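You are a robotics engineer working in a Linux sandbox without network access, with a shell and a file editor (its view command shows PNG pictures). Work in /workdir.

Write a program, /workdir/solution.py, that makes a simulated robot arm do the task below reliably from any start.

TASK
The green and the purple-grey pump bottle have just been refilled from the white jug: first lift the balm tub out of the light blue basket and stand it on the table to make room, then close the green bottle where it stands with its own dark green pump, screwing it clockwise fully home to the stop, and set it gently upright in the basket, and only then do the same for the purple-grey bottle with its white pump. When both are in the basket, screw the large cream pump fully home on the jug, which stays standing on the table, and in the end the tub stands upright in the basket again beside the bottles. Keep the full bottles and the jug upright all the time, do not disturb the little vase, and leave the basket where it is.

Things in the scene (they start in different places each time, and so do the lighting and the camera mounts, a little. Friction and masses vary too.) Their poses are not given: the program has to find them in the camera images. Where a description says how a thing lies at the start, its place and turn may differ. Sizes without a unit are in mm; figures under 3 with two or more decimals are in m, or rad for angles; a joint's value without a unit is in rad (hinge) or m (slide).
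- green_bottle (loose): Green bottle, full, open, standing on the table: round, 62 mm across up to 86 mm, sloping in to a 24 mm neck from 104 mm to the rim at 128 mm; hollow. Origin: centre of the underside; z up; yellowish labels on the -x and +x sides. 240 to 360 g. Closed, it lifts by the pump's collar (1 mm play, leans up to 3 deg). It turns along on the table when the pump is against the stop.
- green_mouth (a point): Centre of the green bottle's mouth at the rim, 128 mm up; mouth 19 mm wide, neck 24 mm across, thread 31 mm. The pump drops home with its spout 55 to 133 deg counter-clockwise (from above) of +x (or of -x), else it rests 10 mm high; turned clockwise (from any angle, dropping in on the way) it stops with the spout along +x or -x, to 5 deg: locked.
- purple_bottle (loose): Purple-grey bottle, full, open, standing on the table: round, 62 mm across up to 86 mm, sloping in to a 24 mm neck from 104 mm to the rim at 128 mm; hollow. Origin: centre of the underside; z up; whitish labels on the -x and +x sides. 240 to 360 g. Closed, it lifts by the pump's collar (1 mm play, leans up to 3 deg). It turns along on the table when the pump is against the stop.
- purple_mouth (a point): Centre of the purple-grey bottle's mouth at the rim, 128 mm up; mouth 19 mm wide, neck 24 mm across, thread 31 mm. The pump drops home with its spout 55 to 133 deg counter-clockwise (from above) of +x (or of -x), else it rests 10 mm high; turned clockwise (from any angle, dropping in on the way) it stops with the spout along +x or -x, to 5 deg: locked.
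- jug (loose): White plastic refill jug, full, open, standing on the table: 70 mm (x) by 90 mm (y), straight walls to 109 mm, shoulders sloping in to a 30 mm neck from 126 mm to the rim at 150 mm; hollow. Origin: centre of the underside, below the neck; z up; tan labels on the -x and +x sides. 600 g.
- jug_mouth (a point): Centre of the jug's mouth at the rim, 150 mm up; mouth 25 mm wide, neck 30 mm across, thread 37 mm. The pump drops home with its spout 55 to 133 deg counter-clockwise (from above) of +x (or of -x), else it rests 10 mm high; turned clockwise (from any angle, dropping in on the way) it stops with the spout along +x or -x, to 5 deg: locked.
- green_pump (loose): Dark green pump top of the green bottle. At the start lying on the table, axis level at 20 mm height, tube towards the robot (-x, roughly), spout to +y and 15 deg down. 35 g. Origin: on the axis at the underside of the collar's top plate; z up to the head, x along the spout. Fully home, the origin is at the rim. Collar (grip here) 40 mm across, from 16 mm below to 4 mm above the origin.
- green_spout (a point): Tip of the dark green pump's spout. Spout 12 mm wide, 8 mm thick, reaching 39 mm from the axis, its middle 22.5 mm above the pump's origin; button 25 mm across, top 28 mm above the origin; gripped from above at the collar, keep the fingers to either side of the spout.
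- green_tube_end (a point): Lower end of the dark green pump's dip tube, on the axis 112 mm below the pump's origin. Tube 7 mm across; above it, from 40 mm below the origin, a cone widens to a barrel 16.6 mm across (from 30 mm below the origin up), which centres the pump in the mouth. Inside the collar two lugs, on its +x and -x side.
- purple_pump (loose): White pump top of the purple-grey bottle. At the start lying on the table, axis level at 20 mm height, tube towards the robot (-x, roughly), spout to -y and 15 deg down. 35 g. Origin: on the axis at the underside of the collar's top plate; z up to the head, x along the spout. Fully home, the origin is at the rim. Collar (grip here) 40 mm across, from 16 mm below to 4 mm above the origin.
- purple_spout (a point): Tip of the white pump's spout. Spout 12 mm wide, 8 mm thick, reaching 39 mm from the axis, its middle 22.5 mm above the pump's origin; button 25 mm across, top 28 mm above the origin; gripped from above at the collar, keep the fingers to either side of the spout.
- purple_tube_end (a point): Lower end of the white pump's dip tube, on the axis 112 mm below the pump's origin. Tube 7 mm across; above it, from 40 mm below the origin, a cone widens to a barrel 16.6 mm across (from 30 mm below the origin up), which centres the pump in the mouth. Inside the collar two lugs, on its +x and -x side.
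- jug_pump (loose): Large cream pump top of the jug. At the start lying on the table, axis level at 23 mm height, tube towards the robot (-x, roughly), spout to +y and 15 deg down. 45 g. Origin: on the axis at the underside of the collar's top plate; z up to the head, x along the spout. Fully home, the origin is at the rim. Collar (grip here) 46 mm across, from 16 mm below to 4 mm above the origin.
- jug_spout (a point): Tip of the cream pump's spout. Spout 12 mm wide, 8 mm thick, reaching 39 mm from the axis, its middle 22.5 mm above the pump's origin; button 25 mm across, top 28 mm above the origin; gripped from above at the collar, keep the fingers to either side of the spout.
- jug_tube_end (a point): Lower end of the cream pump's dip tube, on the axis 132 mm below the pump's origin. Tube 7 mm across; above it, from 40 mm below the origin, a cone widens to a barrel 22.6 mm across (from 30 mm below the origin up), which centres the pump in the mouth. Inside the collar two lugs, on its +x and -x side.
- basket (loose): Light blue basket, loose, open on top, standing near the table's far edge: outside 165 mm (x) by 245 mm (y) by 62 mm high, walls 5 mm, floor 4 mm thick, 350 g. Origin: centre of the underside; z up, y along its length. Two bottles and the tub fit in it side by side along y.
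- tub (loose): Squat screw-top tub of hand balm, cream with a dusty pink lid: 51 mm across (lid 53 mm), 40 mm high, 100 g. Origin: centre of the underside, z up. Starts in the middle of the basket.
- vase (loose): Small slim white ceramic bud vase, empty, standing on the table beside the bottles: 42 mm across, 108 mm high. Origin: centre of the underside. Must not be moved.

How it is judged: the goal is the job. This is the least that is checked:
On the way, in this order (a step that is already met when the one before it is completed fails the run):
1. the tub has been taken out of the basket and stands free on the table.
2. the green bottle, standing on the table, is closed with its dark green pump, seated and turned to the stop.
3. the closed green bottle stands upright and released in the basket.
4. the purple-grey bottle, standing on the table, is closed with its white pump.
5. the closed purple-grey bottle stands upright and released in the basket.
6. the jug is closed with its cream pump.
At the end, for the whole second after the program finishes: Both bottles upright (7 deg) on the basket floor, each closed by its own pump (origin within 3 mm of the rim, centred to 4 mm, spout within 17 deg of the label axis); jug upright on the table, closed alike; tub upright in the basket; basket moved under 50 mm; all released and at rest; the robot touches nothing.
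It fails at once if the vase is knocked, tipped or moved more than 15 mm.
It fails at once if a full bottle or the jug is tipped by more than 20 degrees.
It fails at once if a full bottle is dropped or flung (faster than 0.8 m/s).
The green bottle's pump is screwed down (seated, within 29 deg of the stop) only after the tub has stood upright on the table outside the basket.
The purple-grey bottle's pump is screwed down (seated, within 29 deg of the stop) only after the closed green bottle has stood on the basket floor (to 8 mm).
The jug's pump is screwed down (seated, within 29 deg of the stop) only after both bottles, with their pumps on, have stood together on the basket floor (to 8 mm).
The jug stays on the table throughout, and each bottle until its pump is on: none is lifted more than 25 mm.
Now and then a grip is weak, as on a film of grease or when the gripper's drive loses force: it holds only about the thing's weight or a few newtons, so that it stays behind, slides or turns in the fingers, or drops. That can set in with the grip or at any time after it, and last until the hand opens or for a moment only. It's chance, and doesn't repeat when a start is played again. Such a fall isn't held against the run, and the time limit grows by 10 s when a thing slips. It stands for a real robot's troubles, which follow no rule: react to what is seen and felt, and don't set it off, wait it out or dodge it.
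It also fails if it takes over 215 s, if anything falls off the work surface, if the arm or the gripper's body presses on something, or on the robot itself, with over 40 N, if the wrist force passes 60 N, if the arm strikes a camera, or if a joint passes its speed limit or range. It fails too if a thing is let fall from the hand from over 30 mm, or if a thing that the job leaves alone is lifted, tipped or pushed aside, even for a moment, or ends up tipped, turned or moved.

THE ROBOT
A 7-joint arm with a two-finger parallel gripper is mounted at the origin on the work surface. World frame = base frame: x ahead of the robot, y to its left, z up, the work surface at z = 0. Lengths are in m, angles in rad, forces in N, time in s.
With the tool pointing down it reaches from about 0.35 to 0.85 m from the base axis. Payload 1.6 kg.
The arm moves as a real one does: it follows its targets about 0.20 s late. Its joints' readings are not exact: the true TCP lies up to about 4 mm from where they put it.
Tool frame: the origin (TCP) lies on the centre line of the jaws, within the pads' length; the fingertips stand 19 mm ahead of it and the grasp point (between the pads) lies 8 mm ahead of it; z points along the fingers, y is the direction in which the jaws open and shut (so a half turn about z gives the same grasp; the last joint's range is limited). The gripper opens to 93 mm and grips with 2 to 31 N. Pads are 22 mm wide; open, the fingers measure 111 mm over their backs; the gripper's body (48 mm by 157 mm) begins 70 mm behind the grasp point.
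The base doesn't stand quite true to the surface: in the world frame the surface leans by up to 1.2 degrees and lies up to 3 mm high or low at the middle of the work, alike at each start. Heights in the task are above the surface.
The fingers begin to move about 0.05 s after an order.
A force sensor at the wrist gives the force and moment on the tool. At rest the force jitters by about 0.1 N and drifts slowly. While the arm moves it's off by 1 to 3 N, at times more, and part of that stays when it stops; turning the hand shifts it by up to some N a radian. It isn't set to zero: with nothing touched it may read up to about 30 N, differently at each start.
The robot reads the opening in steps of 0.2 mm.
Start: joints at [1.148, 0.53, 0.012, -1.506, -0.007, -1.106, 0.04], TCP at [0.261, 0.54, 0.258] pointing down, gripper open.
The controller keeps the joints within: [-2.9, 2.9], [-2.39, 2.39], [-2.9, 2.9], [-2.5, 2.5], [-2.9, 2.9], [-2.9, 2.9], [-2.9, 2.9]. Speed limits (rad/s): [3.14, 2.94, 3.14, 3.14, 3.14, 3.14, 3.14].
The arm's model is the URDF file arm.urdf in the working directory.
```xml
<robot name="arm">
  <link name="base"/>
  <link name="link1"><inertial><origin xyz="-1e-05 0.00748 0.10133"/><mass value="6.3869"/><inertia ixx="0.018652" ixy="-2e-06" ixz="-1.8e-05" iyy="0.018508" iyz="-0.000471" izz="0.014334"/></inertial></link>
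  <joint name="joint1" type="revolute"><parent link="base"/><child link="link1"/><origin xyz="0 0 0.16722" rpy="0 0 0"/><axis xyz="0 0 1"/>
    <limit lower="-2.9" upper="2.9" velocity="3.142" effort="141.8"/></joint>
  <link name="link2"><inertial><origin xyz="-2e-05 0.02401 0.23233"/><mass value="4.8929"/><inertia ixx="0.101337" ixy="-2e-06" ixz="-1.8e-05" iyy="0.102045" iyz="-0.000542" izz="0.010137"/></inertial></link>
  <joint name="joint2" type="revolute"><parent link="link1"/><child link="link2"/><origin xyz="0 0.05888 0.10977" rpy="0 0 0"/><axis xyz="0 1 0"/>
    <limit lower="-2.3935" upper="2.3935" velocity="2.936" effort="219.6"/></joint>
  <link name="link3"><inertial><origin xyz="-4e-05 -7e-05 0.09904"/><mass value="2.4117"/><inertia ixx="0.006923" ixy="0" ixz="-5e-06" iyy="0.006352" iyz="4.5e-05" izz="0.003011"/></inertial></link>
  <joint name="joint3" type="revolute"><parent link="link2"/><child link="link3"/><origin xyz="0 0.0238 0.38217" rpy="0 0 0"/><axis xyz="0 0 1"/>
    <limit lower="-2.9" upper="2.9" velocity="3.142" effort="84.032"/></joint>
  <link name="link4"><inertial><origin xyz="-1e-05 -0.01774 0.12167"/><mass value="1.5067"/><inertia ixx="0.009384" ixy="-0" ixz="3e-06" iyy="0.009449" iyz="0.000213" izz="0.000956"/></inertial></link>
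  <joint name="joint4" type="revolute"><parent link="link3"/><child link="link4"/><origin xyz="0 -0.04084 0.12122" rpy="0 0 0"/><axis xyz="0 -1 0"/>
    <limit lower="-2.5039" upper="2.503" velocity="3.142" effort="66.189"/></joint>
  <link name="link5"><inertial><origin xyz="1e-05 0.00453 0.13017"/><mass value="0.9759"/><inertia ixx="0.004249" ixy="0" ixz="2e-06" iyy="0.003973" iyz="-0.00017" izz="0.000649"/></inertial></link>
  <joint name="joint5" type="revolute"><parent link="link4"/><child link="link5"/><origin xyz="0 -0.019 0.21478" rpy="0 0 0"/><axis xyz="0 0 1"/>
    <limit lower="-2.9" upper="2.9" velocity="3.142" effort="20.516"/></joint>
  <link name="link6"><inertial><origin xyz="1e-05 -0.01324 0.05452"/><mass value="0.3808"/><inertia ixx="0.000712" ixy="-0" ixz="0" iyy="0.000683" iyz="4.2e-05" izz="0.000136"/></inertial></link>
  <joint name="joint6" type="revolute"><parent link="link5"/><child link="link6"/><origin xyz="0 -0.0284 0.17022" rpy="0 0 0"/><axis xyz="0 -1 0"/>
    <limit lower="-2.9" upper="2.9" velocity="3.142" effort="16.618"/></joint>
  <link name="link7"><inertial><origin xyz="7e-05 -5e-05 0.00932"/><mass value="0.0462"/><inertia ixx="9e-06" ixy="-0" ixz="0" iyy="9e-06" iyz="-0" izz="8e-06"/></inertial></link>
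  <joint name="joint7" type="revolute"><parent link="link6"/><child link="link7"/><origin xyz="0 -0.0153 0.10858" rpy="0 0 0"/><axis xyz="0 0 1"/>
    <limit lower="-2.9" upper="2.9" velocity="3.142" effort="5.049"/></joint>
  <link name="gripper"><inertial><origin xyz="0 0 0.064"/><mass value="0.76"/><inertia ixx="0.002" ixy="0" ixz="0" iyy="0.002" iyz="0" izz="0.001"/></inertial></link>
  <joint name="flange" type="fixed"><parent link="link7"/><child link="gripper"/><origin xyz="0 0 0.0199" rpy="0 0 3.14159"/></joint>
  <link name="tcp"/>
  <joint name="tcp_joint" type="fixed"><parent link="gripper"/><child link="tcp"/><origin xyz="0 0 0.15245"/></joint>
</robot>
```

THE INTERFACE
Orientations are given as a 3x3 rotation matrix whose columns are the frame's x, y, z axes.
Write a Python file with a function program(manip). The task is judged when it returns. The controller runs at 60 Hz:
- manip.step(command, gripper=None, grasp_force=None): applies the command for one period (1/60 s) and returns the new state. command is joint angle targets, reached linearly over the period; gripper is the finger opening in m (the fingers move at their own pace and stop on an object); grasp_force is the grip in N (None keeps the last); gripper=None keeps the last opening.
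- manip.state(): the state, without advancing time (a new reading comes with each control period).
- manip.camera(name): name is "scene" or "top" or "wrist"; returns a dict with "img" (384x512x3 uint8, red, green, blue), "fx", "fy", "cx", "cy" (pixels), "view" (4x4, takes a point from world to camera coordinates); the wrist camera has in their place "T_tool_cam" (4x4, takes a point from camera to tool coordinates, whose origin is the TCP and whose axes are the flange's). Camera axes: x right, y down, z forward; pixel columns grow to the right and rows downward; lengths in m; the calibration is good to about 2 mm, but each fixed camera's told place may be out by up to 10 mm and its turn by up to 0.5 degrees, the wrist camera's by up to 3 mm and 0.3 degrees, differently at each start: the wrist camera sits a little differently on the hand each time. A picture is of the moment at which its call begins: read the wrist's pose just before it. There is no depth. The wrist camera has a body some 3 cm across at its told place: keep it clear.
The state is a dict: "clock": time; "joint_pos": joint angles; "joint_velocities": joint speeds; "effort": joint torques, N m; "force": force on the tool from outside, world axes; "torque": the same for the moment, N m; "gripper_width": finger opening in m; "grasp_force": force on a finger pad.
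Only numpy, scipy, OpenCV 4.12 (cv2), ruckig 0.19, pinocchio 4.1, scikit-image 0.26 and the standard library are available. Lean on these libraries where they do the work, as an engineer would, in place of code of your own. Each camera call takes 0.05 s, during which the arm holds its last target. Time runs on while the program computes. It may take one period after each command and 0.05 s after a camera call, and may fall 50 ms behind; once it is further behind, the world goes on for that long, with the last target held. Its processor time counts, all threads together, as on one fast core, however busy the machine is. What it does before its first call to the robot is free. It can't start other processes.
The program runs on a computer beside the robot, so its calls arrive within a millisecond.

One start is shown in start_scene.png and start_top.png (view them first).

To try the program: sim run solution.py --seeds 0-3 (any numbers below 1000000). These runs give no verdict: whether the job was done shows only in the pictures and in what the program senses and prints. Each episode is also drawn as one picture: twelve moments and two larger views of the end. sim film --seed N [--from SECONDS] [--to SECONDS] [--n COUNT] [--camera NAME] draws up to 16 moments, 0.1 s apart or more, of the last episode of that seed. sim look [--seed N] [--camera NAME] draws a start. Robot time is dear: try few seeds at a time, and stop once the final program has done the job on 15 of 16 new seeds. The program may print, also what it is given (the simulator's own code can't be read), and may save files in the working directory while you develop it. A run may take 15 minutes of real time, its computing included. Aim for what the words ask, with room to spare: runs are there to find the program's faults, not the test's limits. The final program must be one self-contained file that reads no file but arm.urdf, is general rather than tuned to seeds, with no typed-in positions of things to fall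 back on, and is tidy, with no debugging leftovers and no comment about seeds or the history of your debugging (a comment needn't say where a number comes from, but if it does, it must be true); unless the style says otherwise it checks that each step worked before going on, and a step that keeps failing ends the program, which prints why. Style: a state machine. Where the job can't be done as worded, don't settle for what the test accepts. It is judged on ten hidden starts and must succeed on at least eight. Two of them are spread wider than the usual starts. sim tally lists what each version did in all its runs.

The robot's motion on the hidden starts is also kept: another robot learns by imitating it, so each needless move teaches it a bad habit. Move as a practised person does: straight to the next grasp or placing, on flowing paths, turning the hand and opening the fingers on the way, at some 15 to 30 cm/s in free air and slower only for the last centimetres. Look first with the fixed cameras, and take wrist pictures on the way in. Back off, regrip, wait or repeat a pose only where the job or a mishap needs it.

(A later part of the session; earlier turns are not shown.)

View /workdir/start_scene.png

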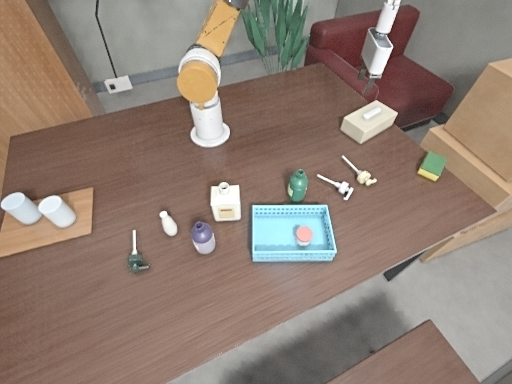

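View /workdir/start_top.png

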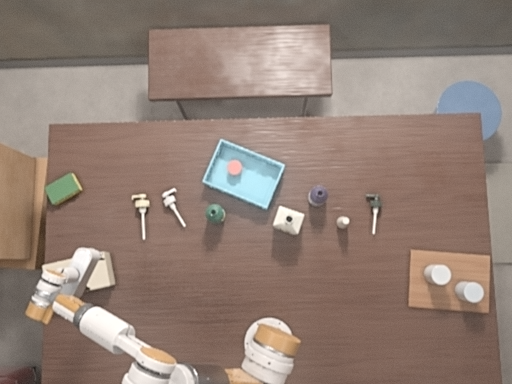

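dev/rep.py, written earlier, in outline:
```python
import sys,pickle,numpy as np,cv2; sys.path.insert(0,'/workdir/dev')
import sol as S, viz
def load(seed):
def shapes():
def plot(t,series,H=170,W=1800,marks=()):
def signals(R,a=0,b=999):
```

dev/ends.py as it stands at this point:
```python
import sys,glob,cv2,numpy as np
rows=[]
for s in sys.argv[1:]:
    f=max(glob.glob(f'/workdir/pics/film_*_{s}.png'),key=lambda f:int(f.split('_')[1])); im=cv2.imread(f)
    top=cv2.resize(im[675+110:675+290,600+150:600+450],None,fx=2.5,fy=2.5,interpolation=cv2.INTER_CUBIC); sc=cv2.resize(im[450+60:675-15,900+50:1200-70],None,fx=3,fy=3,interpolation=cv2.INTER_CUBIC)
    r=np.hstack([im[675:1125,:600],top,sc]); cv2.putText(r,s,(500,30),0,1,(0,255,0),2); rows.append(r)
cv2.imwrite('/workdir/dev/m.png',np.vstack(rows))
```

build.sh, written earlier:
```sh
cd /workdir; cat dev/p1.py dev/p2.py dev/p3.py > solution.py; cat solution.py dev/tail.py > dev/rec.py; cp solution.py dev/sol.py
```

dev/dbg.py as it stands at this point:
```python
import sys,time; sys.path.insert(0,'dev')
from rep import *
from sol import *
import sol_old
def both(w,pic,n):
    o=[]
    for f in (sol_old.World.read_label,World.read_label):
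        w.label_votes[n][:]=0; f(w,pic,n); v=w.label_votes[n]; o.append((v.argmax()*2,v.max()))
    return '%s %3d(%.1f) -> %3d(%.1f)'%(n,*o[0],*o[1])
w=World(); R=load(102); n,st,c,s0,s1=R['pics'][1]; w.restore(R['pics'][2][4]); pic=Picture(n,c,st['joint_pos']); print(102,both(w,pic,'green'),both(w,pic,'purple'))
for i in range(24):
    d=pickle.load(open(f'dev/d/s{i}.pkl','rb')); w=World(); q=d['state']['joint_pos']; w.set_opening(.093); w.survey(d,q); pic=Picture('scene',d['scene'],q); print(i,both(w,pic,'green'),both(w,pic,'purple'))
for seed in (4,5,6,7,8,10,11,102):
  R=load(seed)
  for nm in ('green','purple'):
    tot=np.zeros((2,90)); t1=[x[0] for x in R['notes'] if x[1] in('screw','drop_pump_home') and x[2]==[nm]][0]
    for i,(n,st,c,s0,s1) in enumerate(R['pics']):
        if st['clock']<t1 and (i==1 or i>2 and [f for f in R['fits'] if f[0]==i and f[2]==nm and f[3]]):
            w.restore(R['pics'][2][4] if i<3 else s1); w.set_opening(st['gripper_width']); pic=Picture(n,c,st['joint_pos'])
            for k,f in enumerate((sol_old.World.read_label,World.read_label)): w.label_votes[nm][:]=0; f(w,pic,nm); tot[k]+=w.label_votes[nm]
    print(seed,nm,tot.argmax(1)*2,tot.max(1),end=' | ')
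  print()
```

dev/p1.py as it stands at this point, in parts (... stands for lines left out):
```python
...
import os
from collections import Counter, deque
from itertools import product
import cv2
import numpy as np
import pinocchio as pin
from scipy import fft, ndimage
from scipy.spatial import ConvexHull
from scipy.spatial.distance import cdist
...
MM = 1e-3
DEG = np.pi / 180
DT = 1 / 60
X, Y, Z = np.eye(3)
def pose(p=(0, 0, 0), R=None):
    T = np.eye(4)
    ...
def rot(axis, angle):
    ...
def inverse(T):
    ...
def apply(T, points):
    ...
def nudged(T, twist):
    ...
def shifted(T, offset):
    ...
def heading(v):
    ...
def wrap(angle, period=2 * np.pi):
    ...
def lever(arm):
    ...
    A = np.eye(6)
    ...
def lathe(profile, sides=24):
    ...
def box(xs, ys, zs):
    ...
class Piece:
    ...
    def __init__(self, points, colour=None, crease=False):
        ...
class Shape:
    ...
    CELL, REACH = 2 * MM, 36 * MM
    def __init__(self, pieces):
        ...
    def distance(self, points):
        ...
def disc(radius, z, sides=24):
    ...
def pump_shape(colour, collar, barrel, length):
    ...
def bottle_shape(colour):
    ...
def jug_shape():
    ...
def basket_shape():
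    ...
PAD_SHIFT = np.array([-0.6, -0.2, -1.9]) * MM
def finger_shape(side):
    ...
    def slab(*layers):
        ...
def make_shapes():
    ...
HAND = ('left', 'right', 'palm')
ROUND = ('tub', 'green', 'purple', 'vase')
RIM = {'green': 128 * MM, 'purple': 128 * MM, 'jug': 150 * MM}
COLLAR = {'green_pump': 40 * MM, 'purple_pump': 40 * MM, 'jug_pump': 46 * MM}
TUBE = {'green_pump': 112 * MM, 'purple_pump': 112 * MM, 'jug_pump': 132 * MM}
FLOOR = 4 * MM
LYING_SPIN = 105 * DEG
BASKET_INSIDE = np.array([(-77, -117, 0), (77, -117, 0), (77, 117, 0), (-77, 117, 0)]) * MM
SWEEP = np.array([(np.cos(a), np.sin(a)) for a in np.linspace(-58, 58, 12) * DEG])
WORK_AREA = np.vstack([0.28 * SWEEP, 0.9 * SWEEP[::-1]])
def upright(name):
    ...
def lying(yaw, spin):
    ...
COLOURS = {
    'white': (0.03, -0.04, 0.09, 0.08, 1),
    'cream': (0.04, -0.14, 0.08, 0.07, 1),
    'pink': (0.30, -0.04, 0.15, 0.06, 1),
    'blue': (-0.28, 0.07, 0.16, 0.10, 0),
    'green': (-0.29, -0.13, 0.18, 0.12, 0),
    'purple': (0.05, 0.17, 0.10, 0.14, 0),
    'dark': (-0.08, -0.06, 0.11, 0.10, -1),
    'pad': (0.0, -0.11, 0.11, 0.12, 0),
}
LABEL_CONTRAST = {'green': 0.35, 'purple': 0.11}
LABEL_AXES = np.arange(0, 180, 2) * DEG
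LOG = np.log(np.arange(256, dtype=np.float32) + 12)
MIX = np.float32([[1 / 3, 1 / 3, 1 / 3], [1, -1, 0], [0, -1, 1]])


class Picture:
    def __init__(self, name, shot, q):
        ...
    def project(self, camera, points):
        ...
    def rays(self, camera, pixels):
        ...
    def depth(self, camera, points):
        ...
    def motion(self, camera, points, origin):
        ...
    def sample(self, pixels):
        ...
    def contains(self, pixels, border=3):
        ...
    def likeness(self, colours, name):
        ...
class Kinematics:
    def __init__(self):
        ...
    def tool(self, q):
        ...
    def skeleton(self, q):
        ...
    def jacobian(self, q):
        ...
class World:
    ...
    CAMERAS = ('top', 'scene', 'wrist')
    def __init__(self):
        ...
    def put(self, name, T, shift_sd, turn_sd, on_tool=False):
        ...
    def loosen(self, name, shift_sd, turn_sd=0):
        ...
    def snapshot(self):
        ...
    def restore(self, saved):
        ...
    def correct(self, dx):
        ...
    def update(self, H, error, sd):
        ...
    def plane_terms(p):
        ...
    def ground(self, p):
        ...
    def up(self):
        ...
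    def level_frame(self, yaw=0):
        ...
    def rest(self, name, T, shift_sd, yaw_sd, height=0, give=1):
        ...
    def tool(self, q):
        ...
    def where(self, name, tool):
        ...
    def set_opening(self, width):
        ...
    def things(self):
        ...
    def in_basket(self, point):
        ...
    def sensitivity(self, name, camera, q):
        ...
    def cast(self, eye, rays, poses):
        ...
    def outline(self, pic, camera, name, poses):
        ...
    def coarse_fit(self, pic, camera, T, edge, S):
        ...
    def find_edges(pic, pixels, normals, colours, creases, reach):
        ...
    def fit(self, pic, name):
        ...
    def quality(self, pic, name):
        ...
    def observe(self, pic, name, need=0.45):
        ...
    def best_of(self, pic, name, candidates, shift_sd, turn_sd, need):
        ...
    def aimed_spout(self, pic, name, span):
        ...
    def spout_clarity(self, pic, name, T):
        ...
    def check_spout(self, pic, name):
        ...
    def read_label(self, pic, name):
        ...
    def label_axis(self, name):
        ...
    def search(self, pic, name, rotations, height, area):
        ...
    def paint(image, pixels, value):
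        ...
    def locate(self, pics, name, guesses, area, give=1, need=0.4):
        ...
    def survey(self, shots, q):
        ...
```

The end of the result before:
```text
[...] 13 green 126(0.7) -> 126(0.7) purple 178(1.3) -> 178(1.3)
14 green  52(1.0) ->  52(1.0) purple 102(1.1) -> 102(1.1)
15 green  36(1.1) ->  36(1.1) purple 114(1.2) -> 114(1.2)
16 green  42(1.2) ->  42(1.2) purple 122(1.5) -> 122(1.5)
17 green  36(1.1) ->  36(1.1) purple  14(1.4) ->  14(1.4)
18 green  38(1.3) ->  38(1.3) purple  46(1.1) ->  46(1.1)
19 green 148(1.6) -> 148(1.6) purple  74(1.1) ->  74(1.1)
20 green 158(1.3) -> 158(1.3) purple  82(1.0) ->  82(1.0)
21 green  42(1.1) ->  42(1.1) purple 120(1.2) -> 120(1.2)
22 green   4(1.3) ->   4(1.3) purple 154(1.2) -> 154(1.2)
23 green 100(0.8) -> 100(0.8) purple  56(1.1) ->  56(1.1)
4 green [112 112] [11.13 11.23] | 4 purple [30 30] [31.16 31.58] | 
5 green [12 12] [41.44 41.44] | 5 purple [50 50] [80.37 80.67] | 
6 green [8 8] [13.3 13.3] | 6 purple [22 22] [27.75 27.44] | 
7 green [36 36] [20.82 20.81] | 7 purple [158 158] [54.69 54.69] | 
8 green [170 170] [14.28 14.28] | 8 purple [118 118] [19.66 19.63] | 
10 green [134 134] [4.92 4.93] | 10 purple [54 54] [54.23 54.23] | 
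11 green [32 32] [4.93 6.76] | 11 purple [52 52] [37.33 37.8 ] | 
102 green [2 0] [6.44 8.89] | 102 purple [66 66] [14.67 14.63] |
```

```bash
cd /workdir && cat > dev/dbg.py <<'P'
import sys,time; sys.path.insert(0,'dev')
from rep import *
from sol import *
w=World(); R=load(102); n,st,c,s0,s1=R['pics'][1]; pic=Picture(n,c,st['joint_pos']); ims=[]
for k in (2,16):
    w.restore(R['pics'][k][4]); w.set_opening(.09)
    cam=w.T['scene']; T=w.T['green']; eye=cam[:3,3]; print(T[:3,3],eye,heading(eye-T[:3,3])/DEG,[f for f in R['fits'] if f[2]=='green' and f[0]<3])
    angles = heading(eye - T[:3, 3]) + np.arange(-70, 71, 6) * DEG
    out = np.c_[np.cos(angles), np.sin(angles), 0 * angles]; heights = np.array([9, 30, 36, 42, 48, 65]) * MM
    points = (T[:3, 3] + 31 * MM * out + heights[:, None, None] * T[:3, 2]).reshape(-1, 3); px=pic.project(cam,points)
    print(np.round(angles/DEG)); print(pic.sample(px.reshape(6,-1,2))[...,0].round(1))
    im=viz.draw(S,w,pic,c['img'],8); 
    for p in px: cv2.circle(im,tuple(((p+.5)*8).astype(int)),1,(0,0,255))
    u=(px.mean(0)*8).astype(int); ims.append(im[u[1]-300:u[1]+200,u[0]-250:u[0]+250])
viz.grid(ims,2)
P
OMP_NUM_THREADS=1 python3 dev/dbg.py
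```

View /workdir/dev/m.png

```text
[0.42 0.12 0.  ] [ 0.93 -0.24  0.8 ] -34.74700659262368 [(2, 'top', 'green', np.float32(0.80217654)), (2, 'scene', 'green', np.float32(0.5676802))]
[-105.  -99.  -93.  -87.  -81.  -75.  -69.  -63.  -57.  -51.  -45.  -39.  -33.  -27.  -21.  -15.   -9.   -3.    3.    9.   15.   21.   27.   33.]
[[5.6 5.6 5.6 5.6 5.6 5.6 5.5 5.4 5.4 5.4 5.5 5.5 5.5 5.5 5.4 5.1 4.4 4.  4.1 4.1 4.1 4.1 4.3 4.4]
 [4.9 4.9 4.8 4.9 4.9 5.2 5.4 5.4 5.4 5.5 5.5 5.5 5.5 5.5 5.4 5.3 5.3 5.2 5.1 5.  5.  5.  5.  4.9]
 [5.  4.9 4.9 4.8 4.8 4.7 4.8 5.  5.1 5.1 5.1 5.2 5.3 5.4 5.3 5.3 5.3 5.2 5.1 5.1 5.1 5.1 5.1 5. ]
 [5.  5.  4.9 4.9 4.8 4.8 4.8 4.7 4.7 4.7 4.7 4.8 5.2 5.3 5.3 5.3 5.3 5.2 5.2 5.2 5.1 5.1 5.1 5. ]
 [5.  5.  5.  4.9 4.8 4.8 4.8 4.8 4.7 4.7 4.7 4.9 5.2 5.4 5.3 5.3 5.3 5.2 5.2 5.2 5.2 5.1 5.1 5.1]
 [5.1 5.1 5.  5.  4.9 4.9 4.9 4.8 4.8 4.8 4.8 4.8 5.1 5.2 5.3 5.3 5.3 5.2 5.3 5.2 5.2 5.2 5.1 5.1]]
[0.42 0.12 0.  ] [ 0.94 -0.24  0.8 ] -34.72957596763584 [(2, 'top', 'green', np.float32(0.80217654)), (2, 'scene', 'green', np.float32(0.5676802))]
[-105.  -99.  -93.  -87.  -81.  -75.  -69.  -63.  -57.  -51.  -45.  -39.  -33.  -27.  -21.  -15.   -9.   -3.    3.    9.   15.   21.   27.   33.]
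[[5.5 5.6 5.6 5.6 5.6 5.6 5.5 5.4 5.4 5.4 5.5 5.5 5.5 5.5 5.4 5.2 4.3 3.9 4.1 4.1 4.1 4.1 4.3 4.3]
 [4.9 4.9 4.8 4.8 4.8 4.9 5.2 5.3 5.3 5.3 5.5 5.5 5.5 5.4 5.4 5.3 5.3 5.2 5.1 5.1 5.  5.  5.  4.9]
 [5.  5.  4.9 4.8 4.8 4.8 4.7 4.8 4.9 4.9 4.9 4.9 5.2 5.4 5.3 5.3 5.3 5.2 5.1 5.1 5.1 5.1 5.1 5. ]
 [5.  5.  4.9 4.9 4.8 4.8 4.8 4.7 4.7 4.7 4.6 4.8 5.2 5.3 5.3 5.3 5.3 5.2 5.2 5.2 5.2 5.1 5.1 5. ]
 [5.  5.  5.  4.9 4.9 4.8 4.8 4.8 4.8 4.7 4.7 4.9 5.2 5.4 5.3 5.3 5.3 5.2 5.2 5.2 5.2 5.1 5.1 5.1]
 [5.1 5.1 5.  5.  4.9 4.9 4.9 4.9 4.8 4.8 4.8 4.8 4.9 5.1 5.2 5.2 5.2 5.1 5.2 5.2 5.1 5.1 5.1 5. ]]
```

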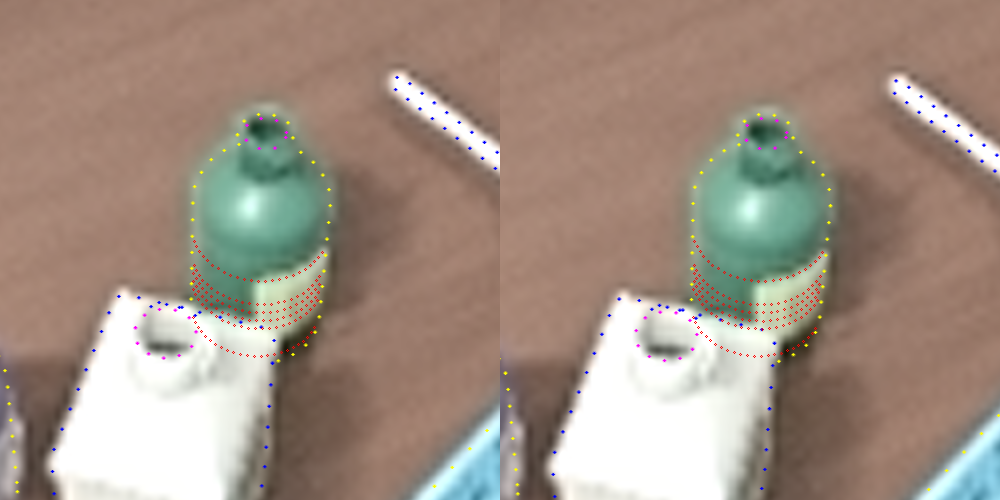

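```bash
cd /workdir && cat > dev/dbg.py <<'P'
import sys,time; sys.path.insert(0,'dev')
from rep import *
from sol import *
w=World(); ims=[]
for nm in ('green','purple'):
  cand=[]
  for seed in (4,5,6,7,8,10,11,102):
    R=load(seed); t1=[x[0] for x in R['notes'] if x[1] in('screw','drop_pump_home') and x[2]==[nm]][0]; best=(0,)
    for i,(n,st,c,s0,s1) in enumerate(R['pics']):
        if st['clock']<t1 and i>2 and [f for f in R['fits'] if f[0]==i and f[2]==nm and f[3]]:
            w.restore(s1); w.set_opening(st['gripper_width']); pic=Picture(n,c,st['joint_pos']); w.label_votes[nm][:]=0; w.read_label(pic,nm); v=w.label_votes[nm].max()
            if v>best[0]:
                cam=w.where(n,w.tool(pic.q)); T=w.T[nm]; a=heading(cam[:3,3]-T[:3,3])+np.linspace(-80,80,220)*DEG; h=np.linspace(100,0,300)*MM
                P=(T[:3,3]+31*MM*np.c_[np.cos(a),np.sin(a),0*a]+h[:,None,None]*T[:3,2]).reshape(-1,3); im=cv2.remap(c['img'],pic.project(cam,P).reshape(300,220,2).astype(np.float32),None,1)[...,::-1].copy()
                for z in range(0,100,10): cv2.putText(im,str(z),(0,303-3*z),0,.35,(0,0,255)); im[299-3*z,18:40]=(0,0,255)
                best=(v,im)
    ims.append(best[1])
viz.grid(ims,8)
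P
OMP_NUM_THREADS=1 python3 dev/dbg.py
```

View /workdir/dev/m.png

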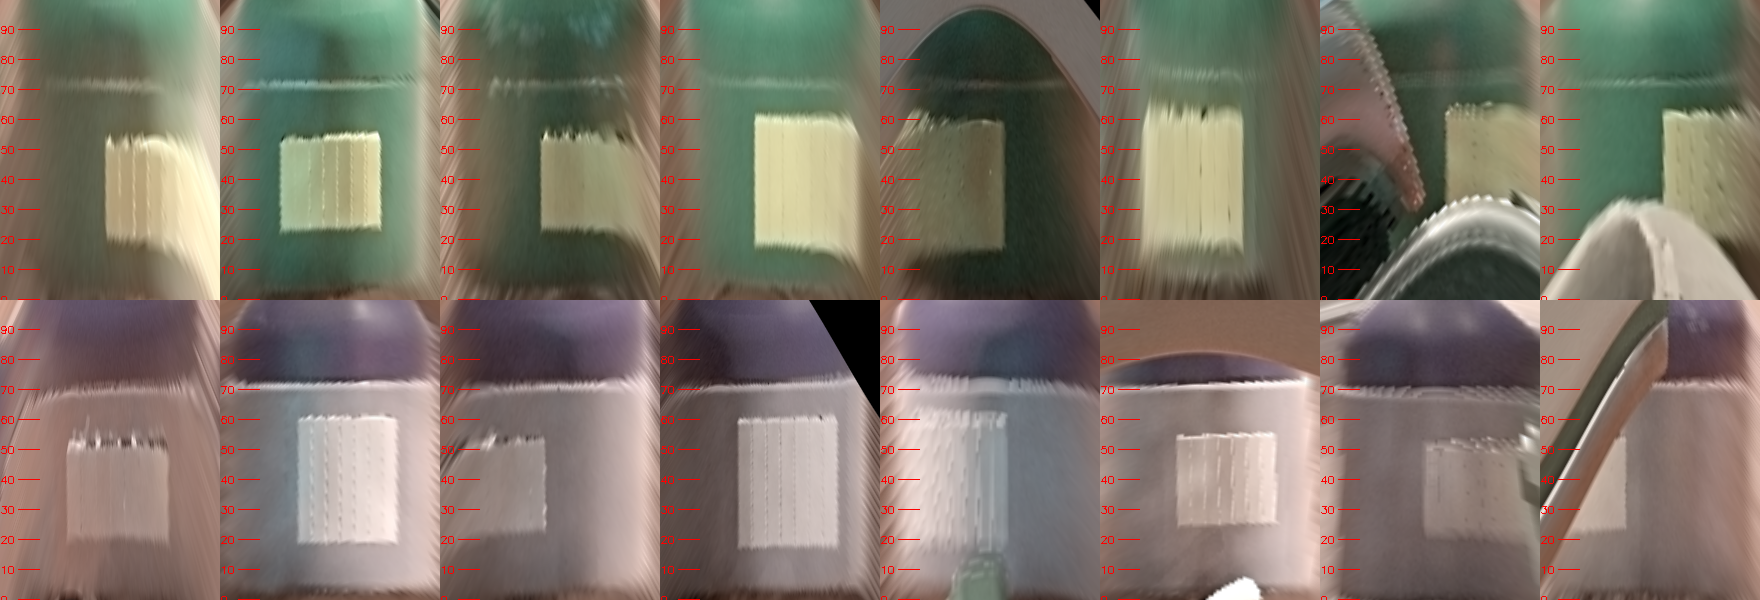

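```bash
cd /workdir && cat > /tmp/e.py <<'P'
def sub(s,a,b):
    assert s.count(a)==1,(s.count(a),a); return s.replace(a,b)
s=open('dev/p1.py').read()
s=sub(s,"heights = np.array([9, 30, 36, 42, 48, 65]) * MM","heights = np.array([9, 30, 36, 42, 48, ABOVE_LABEL[name]]) * MM")
s=sub(s,"LABEL_AXES = ","ABOVE_LABEL = {'green': 76, 'purple': 65}  # height in mm of wall that has the colour round the label\nLABEL_AXES = ")
open('dev/p1.py','w').write(s)
P
python3 /tmp/e.py; sh dev/build.sh; python3 dev/lint.py; cat > dev/dbg.py <<'P'
import sys,time; sys.path.insert(0,'dev')
from rep import *
from sol import *
import sol_old
def both(w,pic,n):
    o=[]
    for f in (sol_old.World.read_label,World.read_label):
        w.label_votes[n][:]=0; f(w,pic,n); v=w.label_votes[n]; o.append((v.argmax()*2,v.max()))
    return '%3d(%.1f)>%3d(%.1f)'%(*o[0],*o[1])
w=World(); R=load(102); n,st,c,s0,s1=R['pics'][1]; w.restore(R['pics'][2][4]); pic=Picture(n,c,st['joint_pos']); print(102,both(w,pic,'green'))
for i in range(24):
    d=pickle.load(open(f'dev/d/s{i}.pkl','rb')); w=World(); q=d['state']['joint_pos']; w.set_opening(.093); w.survey(d,q); pic=Picture('scene',d['scene'],q); print(i,both(w,pic,'green'),end=' | ')
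for seed in (4,5,6,7,8,10,11,102):
    R=load(seed); nm='green'
    tot=np.zeros((2,90)); t1=[x[0] for x in R['notes'] if x[1] in('screw','drop_pump_home') and x[2]==[nm]][0]
    for i,(n,st,c,s0,s1) in enumerate(R['pics']):
        if st['clock']<t1 and (i==1 or i>2 and [f for f in R['fits'] if f[0]==i and f[2]==nm and f[3]]):
            w.restore(R['pics'][2][4] if i<3 else s1); w.set_opening(st['gripper_width']); pic=Picture(n,c,st['joint_pos'])
            for k,f in enumerate((sol_old.World.read_label,World.read_label)): w.label_votes[nm][:]=0; f(w,pic,nm); tot[k]+=w.label_votes[nm]
    print(seed,nm,tot.argmax(1)*2,tot.max(1))
P
OMP_NUM_THREADS=1 python3 dev/dbg.py
```

```text
102  54(0.4)>178(1.3)
0 134(1.4)>132(1.5) | 1 108(1.3)>108(1.3) | 2 136(1.3)>136(1.3) | 3   8(1.3)>  6(1.3) | 4 114(1.0)>114(1.3) | 5   8(1.1)>  6(1.1) | 6   4(1.3)>  4(1.3) | 7  38(1.1)> 36(1.1) | 8 168(1.6)>170(1.6) | 9  32(1.2)> 34(1.2) | 10 132(0.7)>132(0.7) | 11  34(1.0)> 28(1.3) | 12 162(0.9)>162(0.9) | 13 126(0.7)>126(0.7) | 14  52(1.0)> 38(1.0) | 15  36(1.1)> 32(1.1) | 16  42(1.2)> 42(1.2) | 17  36(1.1)> 34(1.1) | 18  38(1.3)> 38(1.3) | 19 148(1.6)>150(1.6) | 20 158(1.3)>158(1.4) | 21  42(1.1)> 18(1.3) | 22   4(1.3)>  4(1.3) | 23 100(0.8)>102(1.1) | 4 green [112 112] [11.13 11.28]
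5 green [12 12] [41.44 39.91]
6 green [8 8] [13.3  13.34]
7 green [36 36] [20.82 18.99]
8 green [170 172] [14.28 13.38]
10 green [134 132] [4.92 5.15]
11 green [32 32] [4.93 8.5 ]
102 green [2 0] [ 6.44 10.26]
```

```bash
cd /workdir && md5sum solution.py; sim run solution.py --seeds 200-203 | grep -v drawn; python3 dev/ends.py 200 201 202 203
```

View /workdir/dev/m.png

```text
bacd8fe9a82a9596ea27c4853e6742a1  solution.py
seed 200: ran (66.35 s, 0.25 s of it while the program computed)
  peaks (forces smoothed over 0.04 s; joint_speed as a share of its limit): {'wrist_N': 11.07, 'joint_speed': 0.6}
  printed:
    Done after 65.0 s.
seed 201: ran (63.73 s, 0.44 s of it while the program computed)
  peaks (forces smoothed over 0.04 s; joint_speed as a share of its limit): {'wrist_N': 12.27, 'joint_speed': 0.61}
  printed:
    Done after 62.4 s.
seed 202: ran (65.03 s, 0.26 s of it while the program computed)
  peaks (forces smoothed over 0.04 s; joint_speed as a share of its limit): {'wrist_N': 13.42, 'joint_speed': 0.63}
  printed:
    Done after 63.7 s.
seed 203: ran (67.78 s, 0.33 s of it while the program computed)
  peaks (forces smoothed over 0.04 s; joint_speed as a share of its limit): {'wrist_N': 7.89, 'joint_speed': 0.61}
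  printed:
    44.4 s: insert_pump (jug_pump): the load is not where it was in the hand
    64.5 s: stand_tub (tub): it was not felt to touch down
    Done after 66.4 s.
4 run
```

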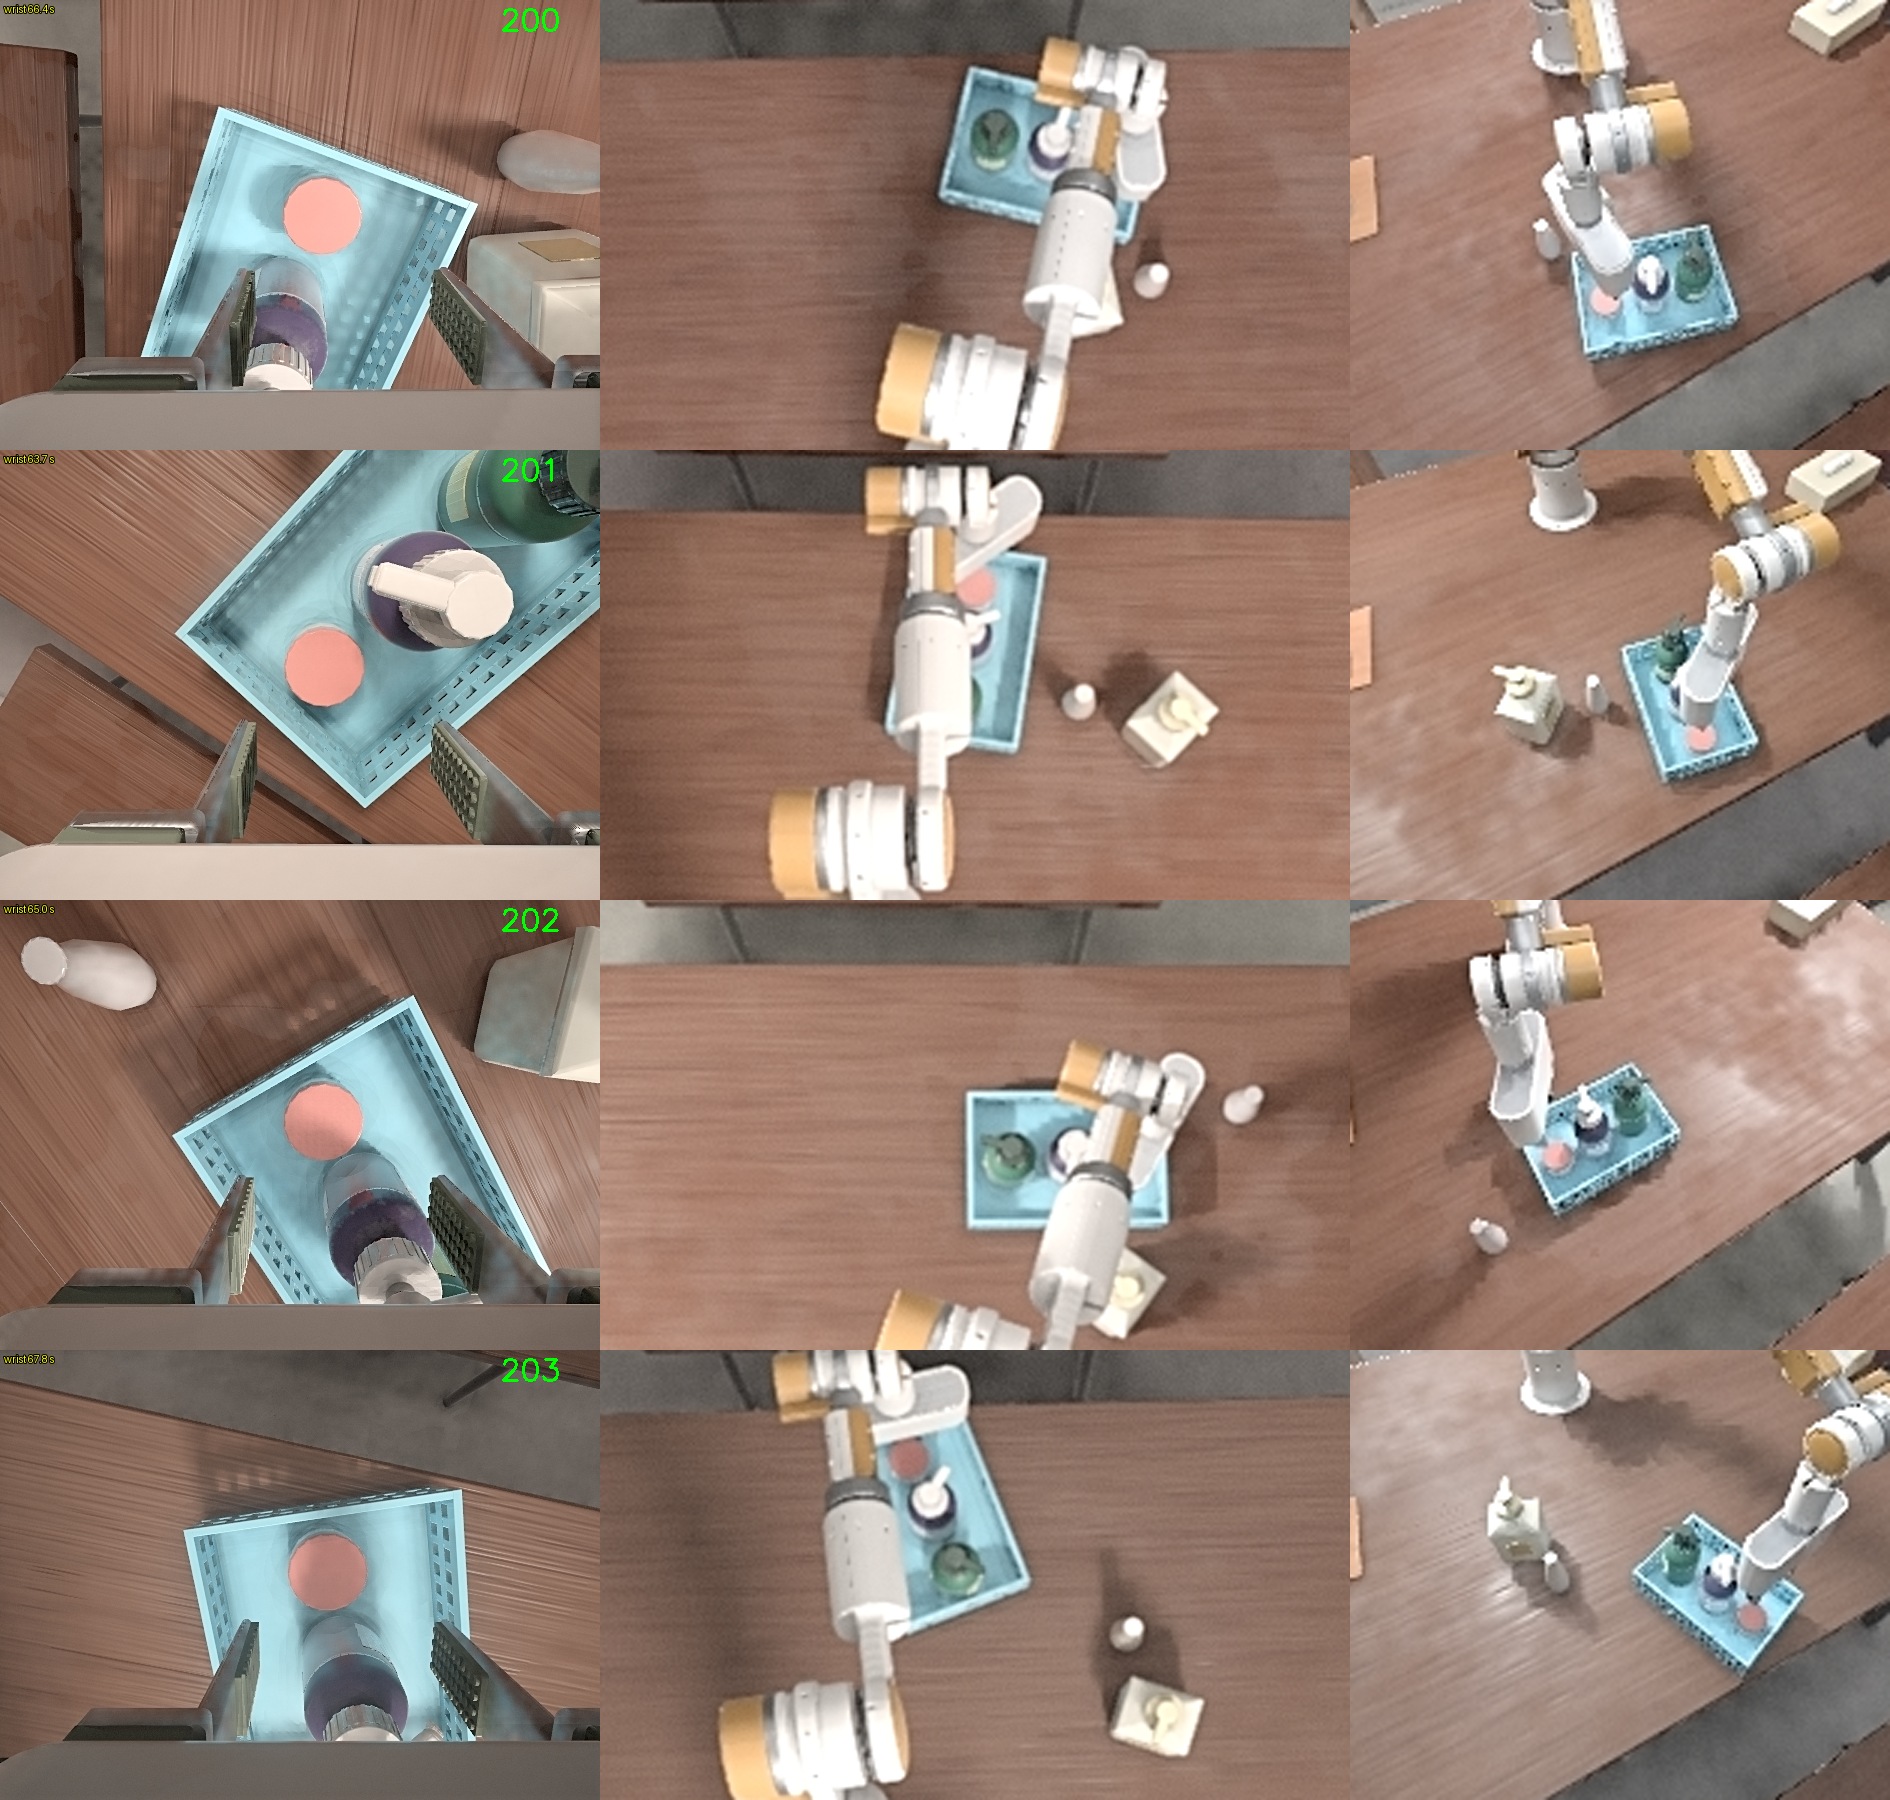

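```bash
cd /workdir && sim run solution.py --seeds 204-207 | grep -v drawn; python3 dev/ends.py 204 205 206 207
```

View /workdir/dev/m.png

```text
seed 204: ran (62.11 s, 0.28 s of it while the program computed)
  peaks (forces smoothed over 0.04 s; joint_speed as a share of its limit): {'wrist_N': 9.22, 'joint_speed': 0.62}
  printed:
    Done after 60.8 s.
seed 205: ran (66.12 s, 0.27 s of it while the program computed)
  peaks (forces smoothed over 0.04 s; joint_speed as a share of its limit): {'wrist_N': 12.45, 'joint_speed': 0.54}
  printed:
    Done after 64.8 s.
seed 206: ran (78.58 s, 0.92 s of it while the program computed)
  peaks (forces smoothed over 0.04 s; joint_speed as a share of its limit): {'wrist_N': 16.4, 'joint_speed': 0.62}
  printed:
    41.0 s: drop_pump_home (purple_pump): the pump did not drop home
    44.6 s: screw (purple_pump): the stop was not felt where it should be
    69.9 s: stand_tub (tub): the grip gave way
    Done after 77.2 s.
seed 207: ran (61.54 s, 0.28 s of it while the program computed)
  peaks (forces smoothed over 0.04 s; joint_speed as a share of its limit): {'wrist_N': 7.66, 'joint_speed': 0.61}
  printed:
    Done after 60.2 s.
4 run
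```

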